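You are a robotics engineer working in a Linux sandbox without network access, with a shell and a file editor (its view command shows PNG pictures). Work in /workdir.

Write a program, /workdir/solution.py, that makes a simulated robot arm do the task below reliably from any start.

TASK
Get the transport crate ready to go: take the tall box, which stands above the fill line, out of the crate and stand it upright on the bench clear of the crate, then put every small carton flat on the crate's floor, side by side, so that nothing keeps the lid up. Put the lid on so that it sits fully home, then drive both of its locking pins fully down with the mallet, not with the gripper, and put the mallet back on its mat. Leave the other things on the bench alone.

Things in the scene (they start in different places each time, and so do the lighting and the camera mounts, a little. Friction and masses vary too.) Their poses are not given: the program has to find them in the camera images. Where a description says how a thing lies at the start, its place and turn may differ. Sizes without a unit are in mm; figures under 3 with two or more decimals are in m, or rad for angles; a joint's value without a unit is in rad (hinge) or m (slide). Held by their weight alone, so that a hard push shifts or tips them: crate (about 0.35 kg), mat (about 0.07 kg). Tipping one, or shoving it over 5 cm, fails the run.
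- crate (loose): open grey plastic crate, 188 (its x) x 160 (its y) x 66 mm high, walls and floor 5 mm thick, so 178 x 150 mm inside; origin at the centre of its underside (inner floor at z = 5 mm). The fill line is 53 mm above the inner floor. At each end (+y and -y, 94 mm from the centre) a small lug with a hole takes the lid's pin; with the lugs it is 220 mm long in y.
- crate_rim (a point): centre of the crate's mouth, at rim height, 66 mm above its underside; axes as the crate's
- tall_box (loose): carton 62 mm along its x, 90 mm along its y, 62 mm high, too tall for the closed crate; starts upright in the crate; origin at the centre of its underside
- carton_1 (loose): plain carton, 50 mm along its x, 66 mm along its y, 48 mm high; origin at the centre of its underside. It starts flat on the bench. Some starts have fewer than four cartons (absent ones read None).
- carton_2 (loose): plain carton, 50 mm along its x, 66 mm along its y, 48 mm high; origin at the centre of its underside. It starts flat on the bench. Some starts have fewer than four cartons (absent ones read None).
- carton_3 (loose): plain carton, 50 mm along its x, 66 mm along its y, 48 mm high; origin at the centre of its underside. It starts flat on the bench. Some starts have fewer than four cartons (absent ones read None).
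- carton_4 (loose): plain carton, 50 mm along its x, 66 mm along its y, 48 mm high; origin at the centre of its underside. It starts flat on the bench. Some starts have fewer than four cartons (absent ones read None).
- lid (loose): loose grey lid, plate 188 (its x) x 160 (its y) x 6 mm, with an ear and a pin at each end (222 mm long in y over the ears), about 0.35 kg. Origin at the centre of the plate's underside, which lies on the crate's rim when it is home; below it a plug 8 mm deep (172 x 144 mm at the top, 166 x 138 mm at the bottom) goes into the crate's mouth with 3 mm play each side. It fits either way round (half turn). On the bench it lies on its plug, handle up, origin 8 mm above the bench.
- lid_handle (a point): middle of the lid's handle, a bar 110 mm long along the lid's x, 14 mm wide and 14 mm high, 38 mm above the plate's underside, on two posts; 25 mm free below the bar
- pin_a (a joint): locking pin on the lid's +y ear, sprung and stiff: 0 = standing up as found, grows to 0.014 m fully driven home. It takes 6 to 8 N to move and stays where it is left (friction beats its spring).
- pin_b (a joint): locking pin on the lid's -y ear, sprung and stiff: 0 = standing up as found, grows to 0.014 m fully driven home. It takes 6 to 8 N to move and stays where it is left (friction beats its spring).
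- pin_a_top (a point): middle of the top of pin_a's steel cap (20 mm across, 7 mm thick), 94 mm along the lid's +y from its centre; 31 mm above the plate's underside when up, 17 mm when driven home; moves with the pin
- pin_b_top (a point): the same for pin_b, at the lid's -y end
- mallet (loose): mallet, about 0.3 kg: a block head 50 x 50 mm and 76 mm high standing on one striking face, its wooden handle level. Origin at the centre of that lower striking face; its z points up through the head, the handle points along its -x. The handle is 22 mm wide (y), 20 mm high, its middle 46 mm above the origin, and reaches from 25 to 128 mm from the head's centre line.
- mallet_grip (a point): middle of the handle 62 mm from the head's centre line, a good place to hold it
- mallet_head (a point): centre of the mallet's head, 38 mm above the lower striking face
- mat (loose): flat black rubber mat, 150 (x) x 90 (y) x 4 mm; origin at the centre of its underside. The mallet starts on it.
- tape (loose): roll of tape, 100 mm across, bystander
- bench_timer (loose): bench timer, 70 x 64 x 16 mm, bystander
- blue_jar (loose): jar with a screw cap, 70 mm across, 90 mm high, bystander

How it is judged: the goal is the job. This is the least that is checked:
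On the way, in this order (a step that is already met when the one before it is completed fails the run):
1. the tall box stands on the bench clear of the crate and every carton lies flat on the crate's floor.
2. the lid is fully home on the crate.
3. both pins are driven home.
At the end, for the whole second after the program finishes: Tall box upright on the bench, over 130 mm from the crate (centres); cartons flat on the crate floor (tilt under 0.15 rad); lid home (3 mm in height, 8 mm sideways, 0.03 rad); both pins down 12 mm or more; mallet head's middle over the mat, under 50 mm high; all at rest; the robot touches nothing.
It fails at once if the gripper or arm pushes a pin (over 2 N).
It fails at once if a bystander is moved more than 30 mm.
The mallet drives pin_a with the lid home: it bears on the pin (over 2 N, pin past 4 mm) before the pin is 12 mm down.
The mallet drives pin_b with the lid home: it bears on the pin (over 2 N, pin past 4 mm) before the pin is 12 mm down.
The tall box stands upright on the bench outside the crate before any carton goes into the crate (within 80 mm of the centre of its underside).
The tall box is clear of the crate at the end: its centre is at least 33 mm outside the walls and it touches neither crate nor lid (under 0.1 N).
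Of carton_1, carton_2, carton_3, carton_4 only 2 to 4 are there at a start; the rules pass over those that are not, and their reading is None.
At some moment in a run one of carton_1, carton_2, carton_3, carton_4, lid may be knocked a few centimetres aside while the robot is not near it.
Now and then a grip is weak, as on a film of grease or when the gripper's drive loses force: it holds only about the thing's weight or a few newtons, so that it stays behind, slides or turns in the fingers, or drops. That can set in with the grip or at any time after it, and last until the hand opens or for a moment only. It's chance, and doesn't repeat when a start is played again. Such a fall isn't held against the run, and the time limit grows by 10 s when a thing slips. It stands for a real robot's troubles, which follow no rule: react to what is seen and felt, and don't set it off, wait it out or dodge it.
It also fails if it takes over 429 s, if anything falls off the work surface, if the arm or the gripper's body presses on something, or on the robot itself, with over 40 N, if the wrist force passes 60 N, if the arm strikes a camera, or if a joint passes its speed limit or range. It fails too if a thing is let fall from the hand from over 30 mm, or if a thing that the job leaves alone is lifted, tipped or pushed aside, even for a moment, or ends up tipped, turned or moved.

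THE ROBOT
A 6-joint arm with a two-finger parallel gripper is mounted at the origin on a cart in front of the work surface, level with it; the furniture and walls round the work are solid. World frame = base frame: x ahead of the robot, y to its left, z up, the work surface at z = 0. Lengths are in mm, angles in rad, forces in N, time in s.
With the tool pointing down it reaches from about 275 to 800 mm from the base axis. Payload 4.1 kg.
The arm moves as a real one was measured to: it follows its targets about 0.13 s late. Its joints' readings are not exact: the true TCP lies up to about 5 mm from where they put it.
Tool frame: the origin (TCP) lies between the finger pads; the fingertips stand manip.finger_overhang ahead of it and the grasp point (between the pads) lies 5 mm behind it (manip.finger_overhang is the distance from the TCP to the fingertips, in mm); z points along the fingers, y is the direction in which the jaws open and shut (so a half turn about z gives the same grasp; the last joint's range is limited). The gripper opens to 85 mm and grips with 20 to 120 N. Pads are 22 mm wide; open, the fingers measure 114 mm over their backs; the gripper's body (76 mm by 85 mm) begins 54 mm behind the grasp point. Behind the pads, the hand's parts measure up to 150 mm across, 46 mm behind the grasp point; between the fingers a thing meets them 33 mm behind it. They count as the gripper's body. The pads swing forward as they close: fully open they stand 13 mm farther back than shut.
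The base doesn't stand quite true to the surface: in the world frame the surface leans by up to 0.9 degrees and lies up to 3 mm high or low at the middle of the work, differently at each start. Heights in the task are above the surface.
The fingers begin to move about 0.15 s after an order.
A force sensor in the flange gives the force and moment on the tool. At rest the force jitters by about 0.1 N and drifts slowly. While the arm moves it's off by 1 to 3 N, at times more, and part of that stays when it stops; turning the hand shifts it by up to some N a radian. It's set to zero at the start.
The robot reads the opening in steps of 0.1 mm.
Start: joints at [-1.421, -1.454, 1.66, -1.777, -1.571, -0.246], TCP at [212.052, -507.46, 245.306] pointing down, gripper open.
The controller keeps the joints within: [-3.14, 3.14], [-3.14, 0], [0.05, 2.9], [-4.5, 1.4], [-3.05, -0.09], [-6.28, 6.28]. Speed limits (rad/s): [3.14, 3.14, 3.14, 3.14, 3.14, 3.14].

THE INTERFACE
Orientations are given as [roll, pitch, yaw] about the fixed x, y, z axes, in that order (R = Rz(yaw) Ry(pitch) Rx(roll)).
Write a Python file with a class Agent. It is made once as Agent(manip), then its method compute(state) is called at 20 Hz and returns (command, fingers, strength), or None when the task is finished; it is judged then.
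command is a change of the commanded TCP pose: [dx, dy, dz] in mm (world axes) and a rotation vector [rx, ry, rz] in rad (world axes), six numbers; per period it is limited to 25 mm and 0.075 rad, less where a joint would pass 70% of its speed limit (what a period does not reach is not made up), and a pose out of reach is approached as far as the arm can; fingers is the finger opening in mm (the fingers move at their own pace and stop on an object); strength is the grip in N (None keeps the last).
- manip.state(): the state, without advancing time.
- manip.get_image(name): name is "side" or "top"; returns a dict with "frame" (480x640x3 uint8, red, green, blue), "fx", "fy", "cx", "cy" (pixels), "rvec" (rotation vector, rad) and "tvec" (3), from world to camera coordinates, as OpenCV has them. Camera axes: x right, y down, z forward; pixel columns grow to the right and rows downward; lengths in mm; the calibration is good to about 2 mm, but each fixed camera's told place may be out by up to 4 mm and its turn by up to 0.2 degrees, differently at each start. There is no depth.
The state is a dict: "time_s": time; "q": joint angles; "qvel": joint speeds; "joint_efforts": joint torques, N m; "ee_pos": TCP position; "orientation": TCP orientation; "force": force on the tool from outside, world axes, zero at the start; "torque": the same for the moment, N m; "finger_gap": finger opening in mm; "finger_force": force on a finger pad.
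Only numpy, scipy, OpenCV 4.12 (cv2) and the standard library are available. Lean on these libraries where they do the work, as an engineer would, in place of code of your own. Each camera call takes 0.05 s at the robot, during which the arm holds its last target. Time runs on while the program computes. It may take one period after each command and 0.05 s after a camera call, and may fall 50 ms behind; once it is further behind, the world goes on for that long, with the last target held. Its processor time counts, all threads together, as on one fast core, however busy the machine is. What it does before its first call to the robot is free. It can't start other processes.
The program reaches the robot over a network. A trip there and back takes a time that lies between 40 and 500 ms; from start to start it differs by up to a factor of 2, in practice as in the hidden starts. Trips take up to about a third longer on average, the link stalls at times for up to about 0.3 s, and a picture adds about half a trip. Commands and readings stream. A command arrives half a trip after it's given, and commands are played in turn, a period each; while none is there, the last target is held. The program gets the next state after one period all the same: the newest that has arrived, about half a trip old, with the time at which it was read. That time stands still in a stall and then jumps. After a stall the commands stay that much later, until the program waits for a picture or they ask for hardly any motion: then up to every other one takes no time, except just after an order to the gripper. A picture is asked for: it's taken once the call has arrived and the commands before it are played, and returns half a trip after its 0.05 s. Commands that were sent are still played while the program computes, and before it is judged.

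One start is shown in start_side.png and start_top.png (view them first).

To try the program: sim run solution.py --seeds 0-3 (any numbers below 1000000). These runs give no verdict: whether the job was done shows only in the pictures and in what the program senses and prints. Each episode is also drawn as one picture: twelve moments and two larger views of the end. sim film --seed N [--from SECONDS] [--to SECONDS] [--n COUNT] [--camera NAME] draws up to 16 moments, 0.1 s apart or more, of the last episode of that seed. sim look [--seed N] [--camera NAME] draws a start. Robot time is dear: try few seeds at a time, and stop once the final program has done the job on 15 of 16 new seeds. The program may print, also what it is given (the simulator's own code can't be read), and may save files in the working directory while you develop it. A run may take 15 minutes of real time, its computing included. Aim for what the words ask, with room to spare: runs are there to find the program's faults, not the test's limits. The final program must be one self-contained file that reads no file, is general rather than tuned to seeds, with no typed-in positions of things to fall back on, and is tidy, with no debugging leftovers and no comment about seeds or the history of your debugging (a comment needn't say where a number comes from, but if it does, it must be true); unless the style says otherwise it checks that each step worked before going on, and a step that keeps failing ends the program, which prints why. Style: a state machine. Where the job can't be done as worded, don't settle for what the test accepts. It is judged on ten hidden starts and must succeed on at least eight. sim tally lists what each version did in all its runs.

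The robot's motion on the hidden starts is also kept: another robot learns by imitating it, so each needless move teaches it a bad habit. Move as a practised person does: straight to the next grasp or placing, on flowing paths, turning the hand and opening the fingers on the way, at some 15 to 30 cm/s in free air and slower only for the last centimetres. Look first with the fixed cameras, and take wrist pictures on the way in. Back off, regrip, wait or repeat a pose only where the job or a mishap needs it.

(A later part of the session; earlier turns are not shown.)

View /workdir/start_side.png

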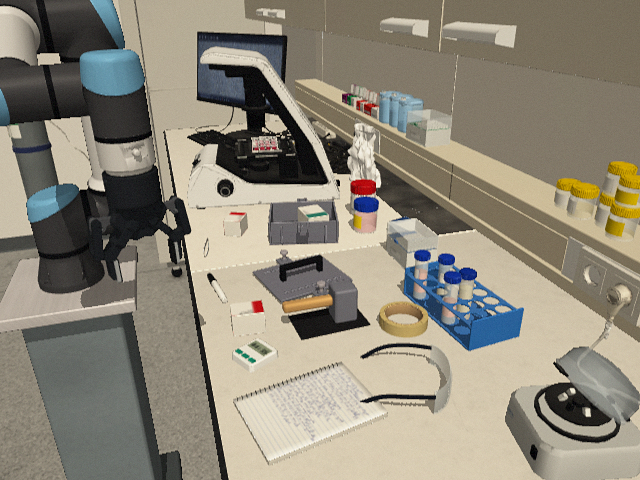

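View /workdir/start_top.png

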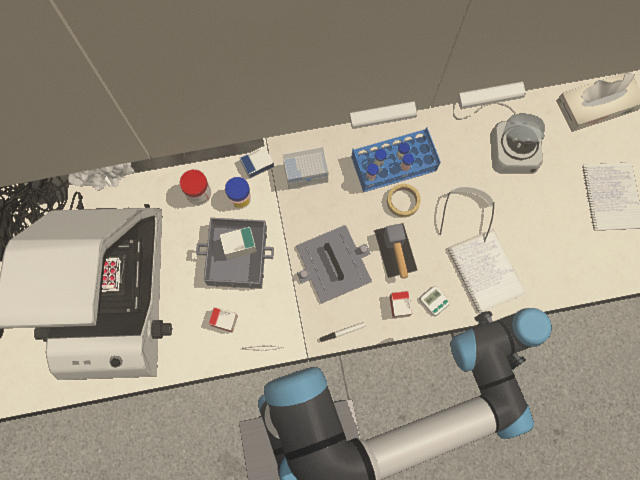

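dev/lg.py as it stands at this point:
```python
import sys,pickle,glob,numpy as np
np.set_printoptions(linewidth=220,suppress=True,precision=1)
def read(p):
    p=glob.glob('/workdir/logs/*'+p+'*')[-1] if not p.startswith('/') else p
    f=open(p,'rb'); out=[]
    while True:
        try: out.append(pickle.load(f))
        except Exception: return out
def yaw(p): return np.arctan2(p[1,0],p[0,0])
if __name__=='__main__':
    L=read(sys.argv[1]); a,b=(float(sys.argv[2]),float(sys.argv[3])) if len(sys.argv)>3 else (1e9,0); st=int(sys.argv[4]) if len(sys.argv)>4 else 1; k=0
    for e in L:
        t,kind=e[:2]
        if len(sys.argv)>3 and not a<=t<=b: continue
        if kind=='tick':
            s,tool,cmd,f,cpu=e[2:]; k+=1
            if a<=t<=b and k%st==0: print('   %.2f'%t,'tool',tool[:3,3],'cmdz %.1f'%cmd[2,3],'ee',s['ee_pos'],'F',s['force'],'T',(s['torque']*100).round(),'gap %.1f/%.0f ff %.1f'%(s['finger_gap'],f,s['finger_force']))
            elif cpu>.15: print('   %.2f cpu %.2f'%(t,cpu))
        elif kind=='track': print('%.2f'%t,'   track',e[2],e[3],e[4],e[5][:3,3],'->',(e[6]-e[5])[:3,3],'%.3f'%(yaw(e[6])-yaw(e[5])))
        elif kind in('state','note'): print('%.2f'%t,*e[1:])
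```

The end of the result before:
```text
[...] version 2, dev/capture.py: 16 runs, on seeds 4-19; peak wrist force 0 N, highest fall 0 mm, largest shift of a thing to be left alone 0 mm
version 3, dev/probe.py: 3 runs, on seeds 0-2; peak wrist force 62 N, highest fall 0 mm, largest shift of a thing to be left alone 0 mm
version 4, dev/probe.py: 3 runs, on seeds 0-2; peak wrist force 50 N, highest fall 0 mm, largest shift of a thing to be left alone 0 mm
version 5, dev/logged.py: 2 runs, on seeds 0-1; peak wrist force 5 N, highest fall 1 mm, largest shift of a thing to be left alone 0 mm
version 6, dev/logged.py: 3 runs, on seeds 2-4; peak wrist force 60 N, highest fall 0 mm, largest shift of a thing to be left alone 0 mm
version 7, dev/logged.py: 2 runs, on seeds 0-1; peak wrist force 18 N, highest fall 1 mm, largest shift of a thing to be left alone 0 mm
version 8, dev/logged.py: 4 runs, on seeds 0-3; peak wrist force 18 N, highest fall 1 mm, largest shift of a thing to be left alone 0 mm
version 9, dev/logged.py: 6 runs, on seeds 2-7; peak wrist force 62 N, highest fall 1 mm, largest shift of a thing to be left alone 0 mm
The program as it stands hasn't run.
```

```bash
cd /workdir; sed -n 1,50p parts/b_vision.py; cd dev; export OMP_NUM_THREADS=1 OPENBLAS_NUM_THREADS=1; python lg.py 491_550 | cut -c1-190
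```

```bash
cd /workdir/dev; export OMP_NUM_THREADS=1 OPENBLAS_NUM_THREADS=1; python lg.py 491_74 | cut -c1-190 | tail -130
```

View /workdir/start_side.png

View /workdir/start_top.png

```text
# ---------------------------------------------------------------------------
# Seeing: model edges are matched to the pictures along their normals
# ---------------------------------------------------------------------------

# Red, green, blue -> brightness and two colour differences, the latter stressed.
TONES = np.array([[.3, .59, .11], [1.2, -1.2, 0], [.4, .4, -.8]], np.float32)
TAP_STEP = 0.5
TAP_OFFSETS = (np.arange(8) - 3.5) * TAP_STEP
# The part of the bench that is searched: within the arm's reach and ahead of its cart.
REACH = (285, 790)
AREA_X, AREA_Y = (240, 840), (-640, 460)


class Camera(namedtuple("Camera", "pose focal centre")):
    """A pinhole camera; its pose takes camera coordinates to the bench frame."""

    @property
    def eye(self):
        return self.pose[:3, 3]

    def project(self, points):
        local = (points - self.eye) @ self.pose[:3, :3]
        return local[..., :2] / local[..., 2:] * self.focal + self.centre

    def rays(self, pixels):
        flat = (pixels - self.centre) / self.focal
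        return unit(np.concatenate([flat, np.ones_like(flat[..., :1])], -1) @ self.pose[:3, :3].T)

    def point_at(self, pixels, height):
        rays = self.rays(pixels)
        return self.eye + rays * (height - self.eye[2]) / rays[..., 2:]


def area_grid(step, height=0.0):
    x, y = np.meshgrid(np.arange(*AREA_X, step), np.arange(*AREA_Y, step), indexing="ij")
    return np.stack([x, y, np.full(x.shape, height)], -1)


def sample(image, pixels):
    return cv2.remap(image, pixels.astype(np.float32), None, cv2.INTER_LINEAR)


class View:
    """A picture, white-balanced on the bench, with its camera and the arm as it stood.

    The backdrop is what the camera would show without the arm and the things of the job.
    """

    def __init__(self, name, frame, camera, arm, backdrop):
        self.name, self.camera, self.arm = name, camera, arm
0.00 state discover None
0.97 state choose None
0.97 state approach tall box
   0.97 cpu 1.85
4.62    track tall box ['side'] ok 0.72/74 0.72/73 0.70/74 [ 596.7 -269.6    5. ] -> [0. 0. 0.] 0.000
4.62 state grasp tall box
   4.62 cpu 0.21
6.05    track crate ['top'] ok 0.82/57 [ 600.1 -254.2    0. ] -> [0. 0. 0.] 0.000
6.05    track lid ['top'] ok 0.92/91 [559.5 133.7   8. ] -> [0. 0. 0.] 0.000
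6.05    track mat ['top'] ok 0.86/12 [ 481.4 -416.     0. ] -> [0. 0. 0.] 0.000
6.05    track mallet ['top'] ok 0.00/0 [ 520.4 -415.6    4. ] -> [0. 0. 0.] 0.000
6.05    track carton ['top'] ok 0.95/62 [ 444.6 -147.5    0. ] -> [0. 0. 0.] 0.000
6.05    track carton ['top'] ok 0.00/0 [ 407.8 -277.6    0. ] -> [0. 0. 0.] 0.000
6.05 state carry tall box
   6.05 cpu 0.19
8.60    track INHAND tall box [] 0.84/105 0.84/104 [679.8 -80.2  35.6] -> [ 0. -0.  0.] 0.000
8.60 state set_down tall box
   8.60 cpu 0.40
9.64 state choose tall box
9.64 state approach carton
   9.64 cpu 0.17
11.95    track carton ['side'] ok 0.55/61 0.56/61 0.51/50 [ 444.5 -147.9    0. ] -> [0. 0. 0.] 0.000
11.95 state grasp carton
13.34    track crate ['top'] ok 0.89/93 [ 600.1 -254.9    0. ] -> [0. 0. 0.] 0.000
13.34    track lid ['top'] ok 0.92/91 [559.5 133.4   8. ] -> [0. 0. 0.] 0.000
13.34    track mat ['top'] ok 0.95/44 [ 481.3 -416.7    0. ] -> [0. 0. 0.] 0.000
13.34    track mallet ['top'] ok 0.89/40 [ 520.3 -416.4    4. ] -> [0.2 0.  0. ] 0.001
13.34    track carton ['top'] ok 0.91/64 [ 407.7 -278.3    0. ] -> [0. 0. 0.] 0.000
13.34    track tall box ['top', 'side'] ok 0.93/143 0.95/145 [680.1 -80.3   0. ] -> [0.3 2.1 0. ] 0.032
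13.34 state carry carton
   13.34 cpu 0.17
15.88    track INHAND carton [] 0.77/53 0.77/53 [ 635.1 -253.7   83.2] -> [-0.   0.   0.3] 0.000
15.88 state set_down carton
   15.88 cpu 0.21
17.30 state choose carton
17.30 state approach carton
19.73    track carton ['side'] ok 0.64/41 0.66/40 0.65/41 [ 407.9 -278.4    0. ] -> [0. 0. 0.] 0.000
19.73 state grasp carton
21.10    track crate ['top'] ok 0.89/103 [ 600.3 -255.     0. ] -> [0. 0. 0.] 0.000
21.10    track tall box ['top'] ok 0.94/51 [680.6 -78.3   0. ] -> [0. 0. 0.] 0.000
21.10    track lid ['top'] ok 0.92/91 [559.7 133.3   8. ] -> [0. 0. 0.] 0.000
21.10    track mat ['top'] ok 0.94/31 [ 481.4 -416.9    0. ] -> [0. 0. 0.] 0.000
21.10    track mallet ['top'] ok 0.88/37 [ 520.8 -416.6    4. ] -> [0. 0. 0.] 0.000
21.10    track carton ['top', 'side'] ok 0.92/138 0.95/137 [ 635.1 -253.7    5. ] -> [-0.7 -1.3  0. ] 0.001
21.10 state carry carton
23.26    track INHAND carton [] 0.66/70 0.70/70 [ 565.3 -256.3   83. ] -> [-0.  -0.  -0.4] 0.000
23.26    track carton ['side'] ok 0.84/64 [ 634.4 -255.     5. ] -> [0. 0. 0.] 0.000
23.26 state set_down carton
   23.26 cpu 0.34
24.64 state choose carton
24.64 state approach lid
27.72    track lid ['side'] ok 0.65/83 0.66/83 0.45/82 [559.6 133.3   8. ] -> [1.5 0.2 0. ] 0.028
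27.72 note something has moved by the lid
27.72 state choose lid
27.72 state approach lid
   27.72 cpu 0.29
29.09    track lid ['side'] ok 0.67/93 0.65/92 0.24/86 [560.8 133.6   8. ] -> [-0.1 -0.5  0. ] 0.006
29.09 state grasp lid
   29.09 cpu 0.24
30.67    track crate ['top'] ok 0.90/119 [ 600.2 -254.9   -0. ] -> [0. 0. 0.] 0.000
30.67    track tall box ['top'] ok 0.94/51 [680.4 -78.2   0. ] -> [0. 0. 0.] 0.000
30.67    track mat ['top'] ok 0.95/44 [ 481.4 -416.9    0. ] -> [0. 0. 0.] 0.000
30.67    track mallet ['top'] ok 0.88/40 [ 520.7 -416.5    4. ] -> [0. 0. 0.] 0.000
30.67    track carton ['top'] ok 0.95/71 [ 634.3 -254.9    5. ] -> [0. 0. 0.] 0.000
30.67    track carton ['top', 'side'] ok 0.91/213 0.92/206 [ 565.2 -256.2    5. ] -> [-1.4  1.5  0. ] -0.008
30.67 state carry lid
33.52    track INHAND lid [] 0.69/69 0.71/68 [ 600.2 -254.9   91. ] -> [-0.   0.  -2.1] 0.000
33.52 state set_down lid
34.38 state choose lid
34.38 state approach mallet
36.62    track mallet ['side'] ok 0.63/29 0.58/33 0.59/30 [ 520.7 -416.4    4. ] -> [0. 0. 0.] 0.000
36.62    track lid ['side'] ok 0.83/39 [ 600.3 -254.9   66. ] -> [-4.3 10.3  0. ] 0.005
36.62 note something has moved by the mallet
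36.62 state choose mallet
36.62 state approach lid
   36.62 cpu 0.20
38.67    track lid ['side'] ok 0.76/59 [ 596.  -244.6   66. ] -> [-0.5  1.2  0. ] -0.001
38.67 state grasp lid
40.13    track crate ['top'] ok 0.59/10 [ 600.1 -254.8   -0. ] -> [0. 0. 0.] 0.000
40.13    track tall box ['top'] ok 0.94/51 [680.3 -78.1   0. ] -> [0. 0. 0.] 0.000
40.13    track mat ['top'] ok 0.88/15 [ 481.3 -416.8    0. ] -> [0. 0. 0.] 0.000
40.13    track mallet ['top'] ok 0.70/9 [ 520.7 -416.3    4. ] -> [0. 0. 0.] 0.000
40.13    track carton ['top'] ok 0.00/0 [ 634.3 -254.7    5. ] -> [0. 0. 0.] 0.000
40.13    track carton ['top'] ok 0.00/0 [ 563.8 -254.6    5. ] -> [0. 0. 0.] 0.000
40.13 state carry lid
41.41    track INHAND lid [] 0.73/69 0.72/69 [ 600.2 -254.9   91. ] -> [-0.   0.  -0.3] 0.000
41.41 state set_down lid
42.24 state choose lid
42.24 state approach mallet
44.48    track mallet ['side'] ok 0.64/29 0.60/33 0.60/30 [ 520.7 -416.3    4. ] -> [0. 0. 0.] 0.000
44.48    track lid ['side'] ok 0.71/39 0.68/45 0.33/44 [ 600.1 -254.8   66. ] -> [ 4.9 13.1  0. ] 0.022
44.48 note something has moved by the mallet
44.48 state choose mallet
44.48 state approach lid
   44.48 cpu 0.45
46.67    track lid ['side'] ok 0.53/64 0.55/61 0.31/54 [ 605.  -241.7   66. ] -> [0. 0. 0.] 0.000
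46.67 state grasp lid
   46.67 cpu 0.29
```

```text
44.45    track lid ['side'] ok 0.82/82 [612.5 170.1   8. ] -> [0. 0. 0.] 0.000
44.45 state grasp lid
45.16    track crate ['top'] ok 0.89/130 [ 591.9 -251.4    0. ] -> [0. 0. 0.] 0.000
45.16    track tall box ['top'] ok 0.94/54 [663.7 -62.8   0. ] -> [0. 0. 0.] 0.000
45.16    track mat ['top'] ok 0.93/29 [ 550.1 -442.6    0. ] -> [0. 0. 0.] 0.000
45.16    track mallet ['top'] ok 0.88/38 [ 586.2 -441.1    4. ] -> [0.  0.1 0. ] 0.002
45.16    track carton ['top'] ok 0.91/116 [ 630.7 -214.7    5. ] -> [-1.3 -4.2  0. ] -0.011
45.16    track carton ['top'] ok 0.87/129 [ 622.2 -290.     5. ] -> [0. 0. 0.] 0.000
45.16    track carton ['top'] ok 0.86/126 [ 560.1 -211.8    5. ] -> [0. 0. 0.] 0.000
45.16    track carton ['top', 'side'] ok 0.89/93 0.90/94 [ 553.2 -283.6    5. ] -> [-0.9 -0.9  0. ] -0.006
45.16 state carry lid
48.07    track INHAND lid [] 0.84/65 0.84/65 [ 591.9 -251.4   91. ] -> [ 0.  -0.   1.3] 0.000
48.07 state set_down lid
48.92 state choose lid
48.92 state approach mallet
51.07    track mallet ['side'] ok 0.66/30 0.67/30 0.47/35 [ 586.3 -440.9    4. ] -> [0.7 5.5 0. ] 0.054
51.07    track lid ['side'] ok 0.88/19 [ 591.9 -251.4   66. ] -> [0.5 0.6 0. ] 0.001
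51.07 note something has moved by the mallet
51.07 state choose mallet
51.07 state approach mallet
   51.07 cpu 0.18
52.10    track mallet ['side'] ok 0.71/30 0.68/31 0.49/34 [ 587.  -435.4    4. ] -> [0.1 0.7 0. ] 0.009
52.10    track lid ['side'] ok 0.85/14 [ 592.5 -250.8   66. ] -> [0. 0. 0.] 0.000
52.10 state grasp mallet
53.55    track crate ['top'] ok 0.92/62 [ 592.  -251.4    0. ] -> [0. 0. 0.] 0.000
53.55    track tall box ['top'] ok 0.93/59 [663.8 -62.8   0. ] -> [0. 0. 0.] 0.000
53.55    track lid ['top'] ok 0.88/65 [ 592.6 -250.9   66. ] -> [-0.3 -0.3  0. ] -0.006
53.55    track mat ['top'] ok 0.67/4 [ 550.2 -442.6    0. ] -> [0. 0. 0.] 0.000
53.55    track carton ['top'] ok 0.00/0 [ 629.5 -218.8    5. ] -> [0. 0. 0.] 0.000
53.55    track carton ['top'] ok 0.00/0 [ 622.3 -290.     5. ] -> [0. 0. 0.] 0.000
53.55    track carton ['top'] ok 0.00/0 [ 552.4 -284.6    5. ] -> [0. 0. 0.] 0.000
53.55    track carton ['top'] ok 0.00/0 [ 560.3 -211.8    5. ] -> [0. 0. 0.] 0.000
53.55 state drive_pin mallet
55.51    track INHAND mallet [] 0.69/28 0.73/28 0.73/28 0.73/30 0.40/31 [ 581.7 -344.6  140.3] -> [0. 0. 2.] 0.000
55.51    track lid ['side'] ok 0.71/37 0.72/43 0.35/43 [ 592.3 -251.2   66. ] -> [ 3.6 -6.6  0. ] 0.007
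55.51 state carry mallet
   55.51 cpu 0.37
57.31    track INHAND mallet [] 0.80/18 0.82/18 [ 586.5 -440.9   72.4] -> [-0.  -0.   2.2] 0.000
57.31    track lid ['side'] ok 0.83/14 [ 595.9 -257.7   66. ] -> [0. 0. 0.] 0.000
57.31 state set_down mallet
   57.31 cpu 0.24
58.66 state choose mallet
58.66 state approach lid
60.78    track lid ['side'] ok 0.80/52 [ 595.9 -257.7   66. ] -> [-0.   0.4  0. ] 0.002
60.78 state grasp lid
   60.78 cpu 0.24
62.30    track crate ['top'] ok 0.91/50 [ 592.  -251.4    0. ] -> [0. 0. 0.] 0.000
62.30    track tall box ['top'] ok 0.93/59 [663.8 -62.8   0. ] -> [0. 0. 0.] 0.000
62.30    track mat ['top'] ok 0.83/14 [ 550.1 -442.5    0. ] -> [0. 0. 0.] 0.000
62.30    track carton ['top'] ok 0.00/0 [ 629.5 -218.8    5. ] -> [0. 0. 0.] 0.000
62.30    track carton ['top'] ok 0.00/0 [ 622.3 -289.9    5. ] -> [0. 0. 0.] 0.000
62.30    track carton ['top'] ok 0.00/0 [ 552.4 -284.5    5. ] -> [0. 0. 0.] 0.000
62.30    track carton ['top'] ok 0.00/0 [ 560.2 -211.8    5. ] -> [0. 0. 0.] 0.000
62.30    track mallet ['top', 'side'] ok 0.79/51 0.85/53 [ 586.5 -440.9    4. ] -> [-1.  -1.7  0. ] -0.047
62.30 state carry lid
63.40    track INHAND lid [] 0.83/65 0.83/65 [ 592.1 -251.4   90.9] -> [-0. -0. -0.] 0.000
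63.40 state set_down lid
64.26 state choose lid
64.26 state approach mallet
66.41    track mallet ['side'] ok 0.68/31 0.71/31 0.44/38 [ 585.5 -442.6    4. ] -> [0. 0. 0.] 0.000
66.41    track lid ['side'] ok 0.85/19 [ 592.  -251.4   66. ] -> [1.7 5.6 0. ] -0.017
66.41 note something has moved by the mallet
66.41 state choose mallet
66.41 state approach mallet
   66.41 cpu 0.18
67.13    track mallet ['side'] ok 0.67/31 0.70/31 0.44/38 [ 585.6 -442.6    4. ] -> [0. 0. 0.] 0.000
67.13 state grasp mallet
68.58    track crate ['top'] ok 0.80/38 [ 592.  -251.4    0. ] -> [ 1.8 -3.6  0. ] -0.006
68.58    track tall box ['top'] ok 0.93/59 [663.8 -62.8   0. ] -> [0. 0. 0.] 0.000
68.58    track lid ['top'] ok 0.75/69 0.75/65 0.20/66 [ 593.7 -245.9   66. ] -> [-1.  -4.1  0. ] 0.003
68.58    track mat ['top'] ok 0.71/5 [ 550.2 -442.5    0. ] -> [0. 0. 0.] 0.000
68.58    track carton ['top'] ok 0.00/0 [ 629.5 -218.8    5. ] -> [0. 0. 0.] 0.000
68.58    track carton ['top'] ok 0.00/0 [ 622.3 -289.9    5. ] -> [0. 0. 0.] 0.000
68.58    track carton ['top'] ok 0.00/0 [ 552.4 -284.5    5. ] -> [0. 0. 0.] 0.000
68.58    track carton ['top'] ok 0.00/0 [ 560.2 -211.8    5. ] -> [0. 0. 0.] 0.000
68.58 state drive_pin mallet
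   68.58 cpu 0.28
69.67 note DRIVE_PIN: the mallet slipped out of the fingers
69.67 state recover mallet
70.81    track mallet ['top', 'side'] LOST 0.72/32 0.79/33 0.52/36 0.80/31 [ 585.5 -442.7    4. ] -> [0. 0. 0.] 0.000
70.81 state survey mallet
   70.81 cpu 0.30
73.23    track crate ['top', 'side'] ok 0.90/89 [ 593.7 -255.     0. ] -> [-0.6  0.8  0. ] 0.004
73.23    track tall box ['top', 'side'] ok 0.93/135 [663.7 -62.8   0. ] -> [0. 0. 0.] 0.000
73.23    track lid ['top', 'side'] ok 0.77/128 [ 592.5 -250.    66. ] -> [0.  0.3 0. ] 0.001
73.23    track mat ['top', 'side'] ok 0.75/67 [ 550.  -442.6   -0. ] -> [-0.1  0.   0. ] -0.002
73.23    track carton ['top', 'side'] ok 0.00/0 [ 629.4 -218.8    5. ] -> [0. 0. 0.] 0.000
73.23    track carton ['top', 'side'] ok 0.00/0 [ 622.2 -290.     5. ] -> [0. 0. 0.] 0.000
73.23    track carton ['top', 'side'] ok 0.00/0 [ 552.2 -284.6    5. ] -> [0. 0. 0.] 0.000
73.23    track carton ['top', 'side'] ok 0.00/0 [ 560.1 -211.9    5. ] -> [0. 0. 0.] 0.000
73.23    track mallet ['top', 'side'] ok 0.86/71 0.88/72 [ 585.4 -442.7    4. ] -> [-0.3 -0.5  0. ] -0.010
73.23 state choose mallet
73.23 state approach mallet
   73.23 cpu 0.22
75.08    track mallet ['side'] ok 0.71/31 0.73/31 0.45/36 [ 585.1 -443.2    4. ] -> [0. 0. 0.] 0.000
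75.08    track lid ['side'] ok 0.84/22 [ 592.5 -249.8   66. ] -> [0. 0. 0.] 0.000
75.08 state grasp mallet
   75.08 cpu 0.20
76.56    track crate ['top'] ok 0.89/33 [ 593.2 -254.3    0. ] -> [0. 0. 0.] 0.000
76.56    track tall box ['top'] ok 0.93/59 [663.7 -62.9   0. ] -> [0. 0. 0.] 0.000
76.56    track lid ['top'] ok 0.77/66 [ 592.5 -249.8   66. ] -> [0. 0. 0.] 0.000
76.56    track mat ['top'] ok 0.71/5 [ 549.9 -442.6   -0. ] -> [0. 0. 0.] 0.000
76.56    track carton ['top'] ok 0.00/0 [ 629.4 -218.9    5. ] -> [0. 0. 0.] 0.000
76.56    track carton ['top'] ok 0.00/0 [ 622.2 -290.     5. ] -> [0. 0. 0.] 0.000
76.56    track carton ['top'] ok 0.00/0 [ 552.2 -284.6    5. ] -> [0. 0. 0.] 0.000
76.56    track carton ['top'] ok 0.00/0 [ 560.1 -211.9    5. ] -> [0. 0. 0.] 0.000
76.56 state drive_pin mallet
78.47    track INHAND mallet [] 0.79/29 0.77/29 [ 581.2 -343.1  141.6] -> [ 0. -0.  1.] 0.000
78.47    track lid ['side'] ok 0.72/47 0.71/46 0.42/42 [ 592.5 -249.8   66. ] -> [0. 0. 0.] 0.000
   78.47 cpu 0.25
80.67 state drive_pin mallet
82.89    track INHAND mallet [] 0.76/38 0.82/36 [ 603.9 -156.5  140.5] -> [-0.  -0.   1.6] 0.000
82.89    track lid ['side'] ok 0.73/64 0.74/62 0.40/57 [ 592.6 -249.8   66. ] -> [0. 0. 0.] 0.000
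   82.89 cpu 0.31
84.83 note DRIVE_PIN: the pin did not come to its stop
84.83 state recover mallet
85.75 state drive_pin mallet
86.43    track INHAND mallet [] 0.74/38 0.81/36 [ 603.9 -156.5  140.4] -> [-0.  0.  1.] 0.000
86.43    track lid ['side'] ok 0.76/64 [ 592.5 -249.8   66. ] -> [0. 0. 0.] 0.000
88.47 state carry mallet
91.13    track INHAND mallet [] 0.69/18 0.80/17 [ 586.3 -441.    72.4] -> [0.  0.  2.7] 0.000
91.13 note the mallet has shifted in the fingers
91.13 state set_down mallet
92.39 state choose mallet
92.39 state withdraw mallet
93.95    track tall box ['side'] ok 0.00/0 [663.7 -62.9   0. ] -> [0. 0. 0.] 0.000
93.95    track lid ['side'] ok 0.83/23 [ 592.5 -249.8   66. ] -> [-1.3 -2.1  0. ] 0.012
93.95    track mallet ['side'] ok 0.65/32 0.65/33 0.45/37 [ 586.3 -441.     4. ] -> [0. 0. 0.] 0.000
93.95 note the crate is packed, closed and locked, and the mallet is on its mat
   93.95 cpu 0.18
```

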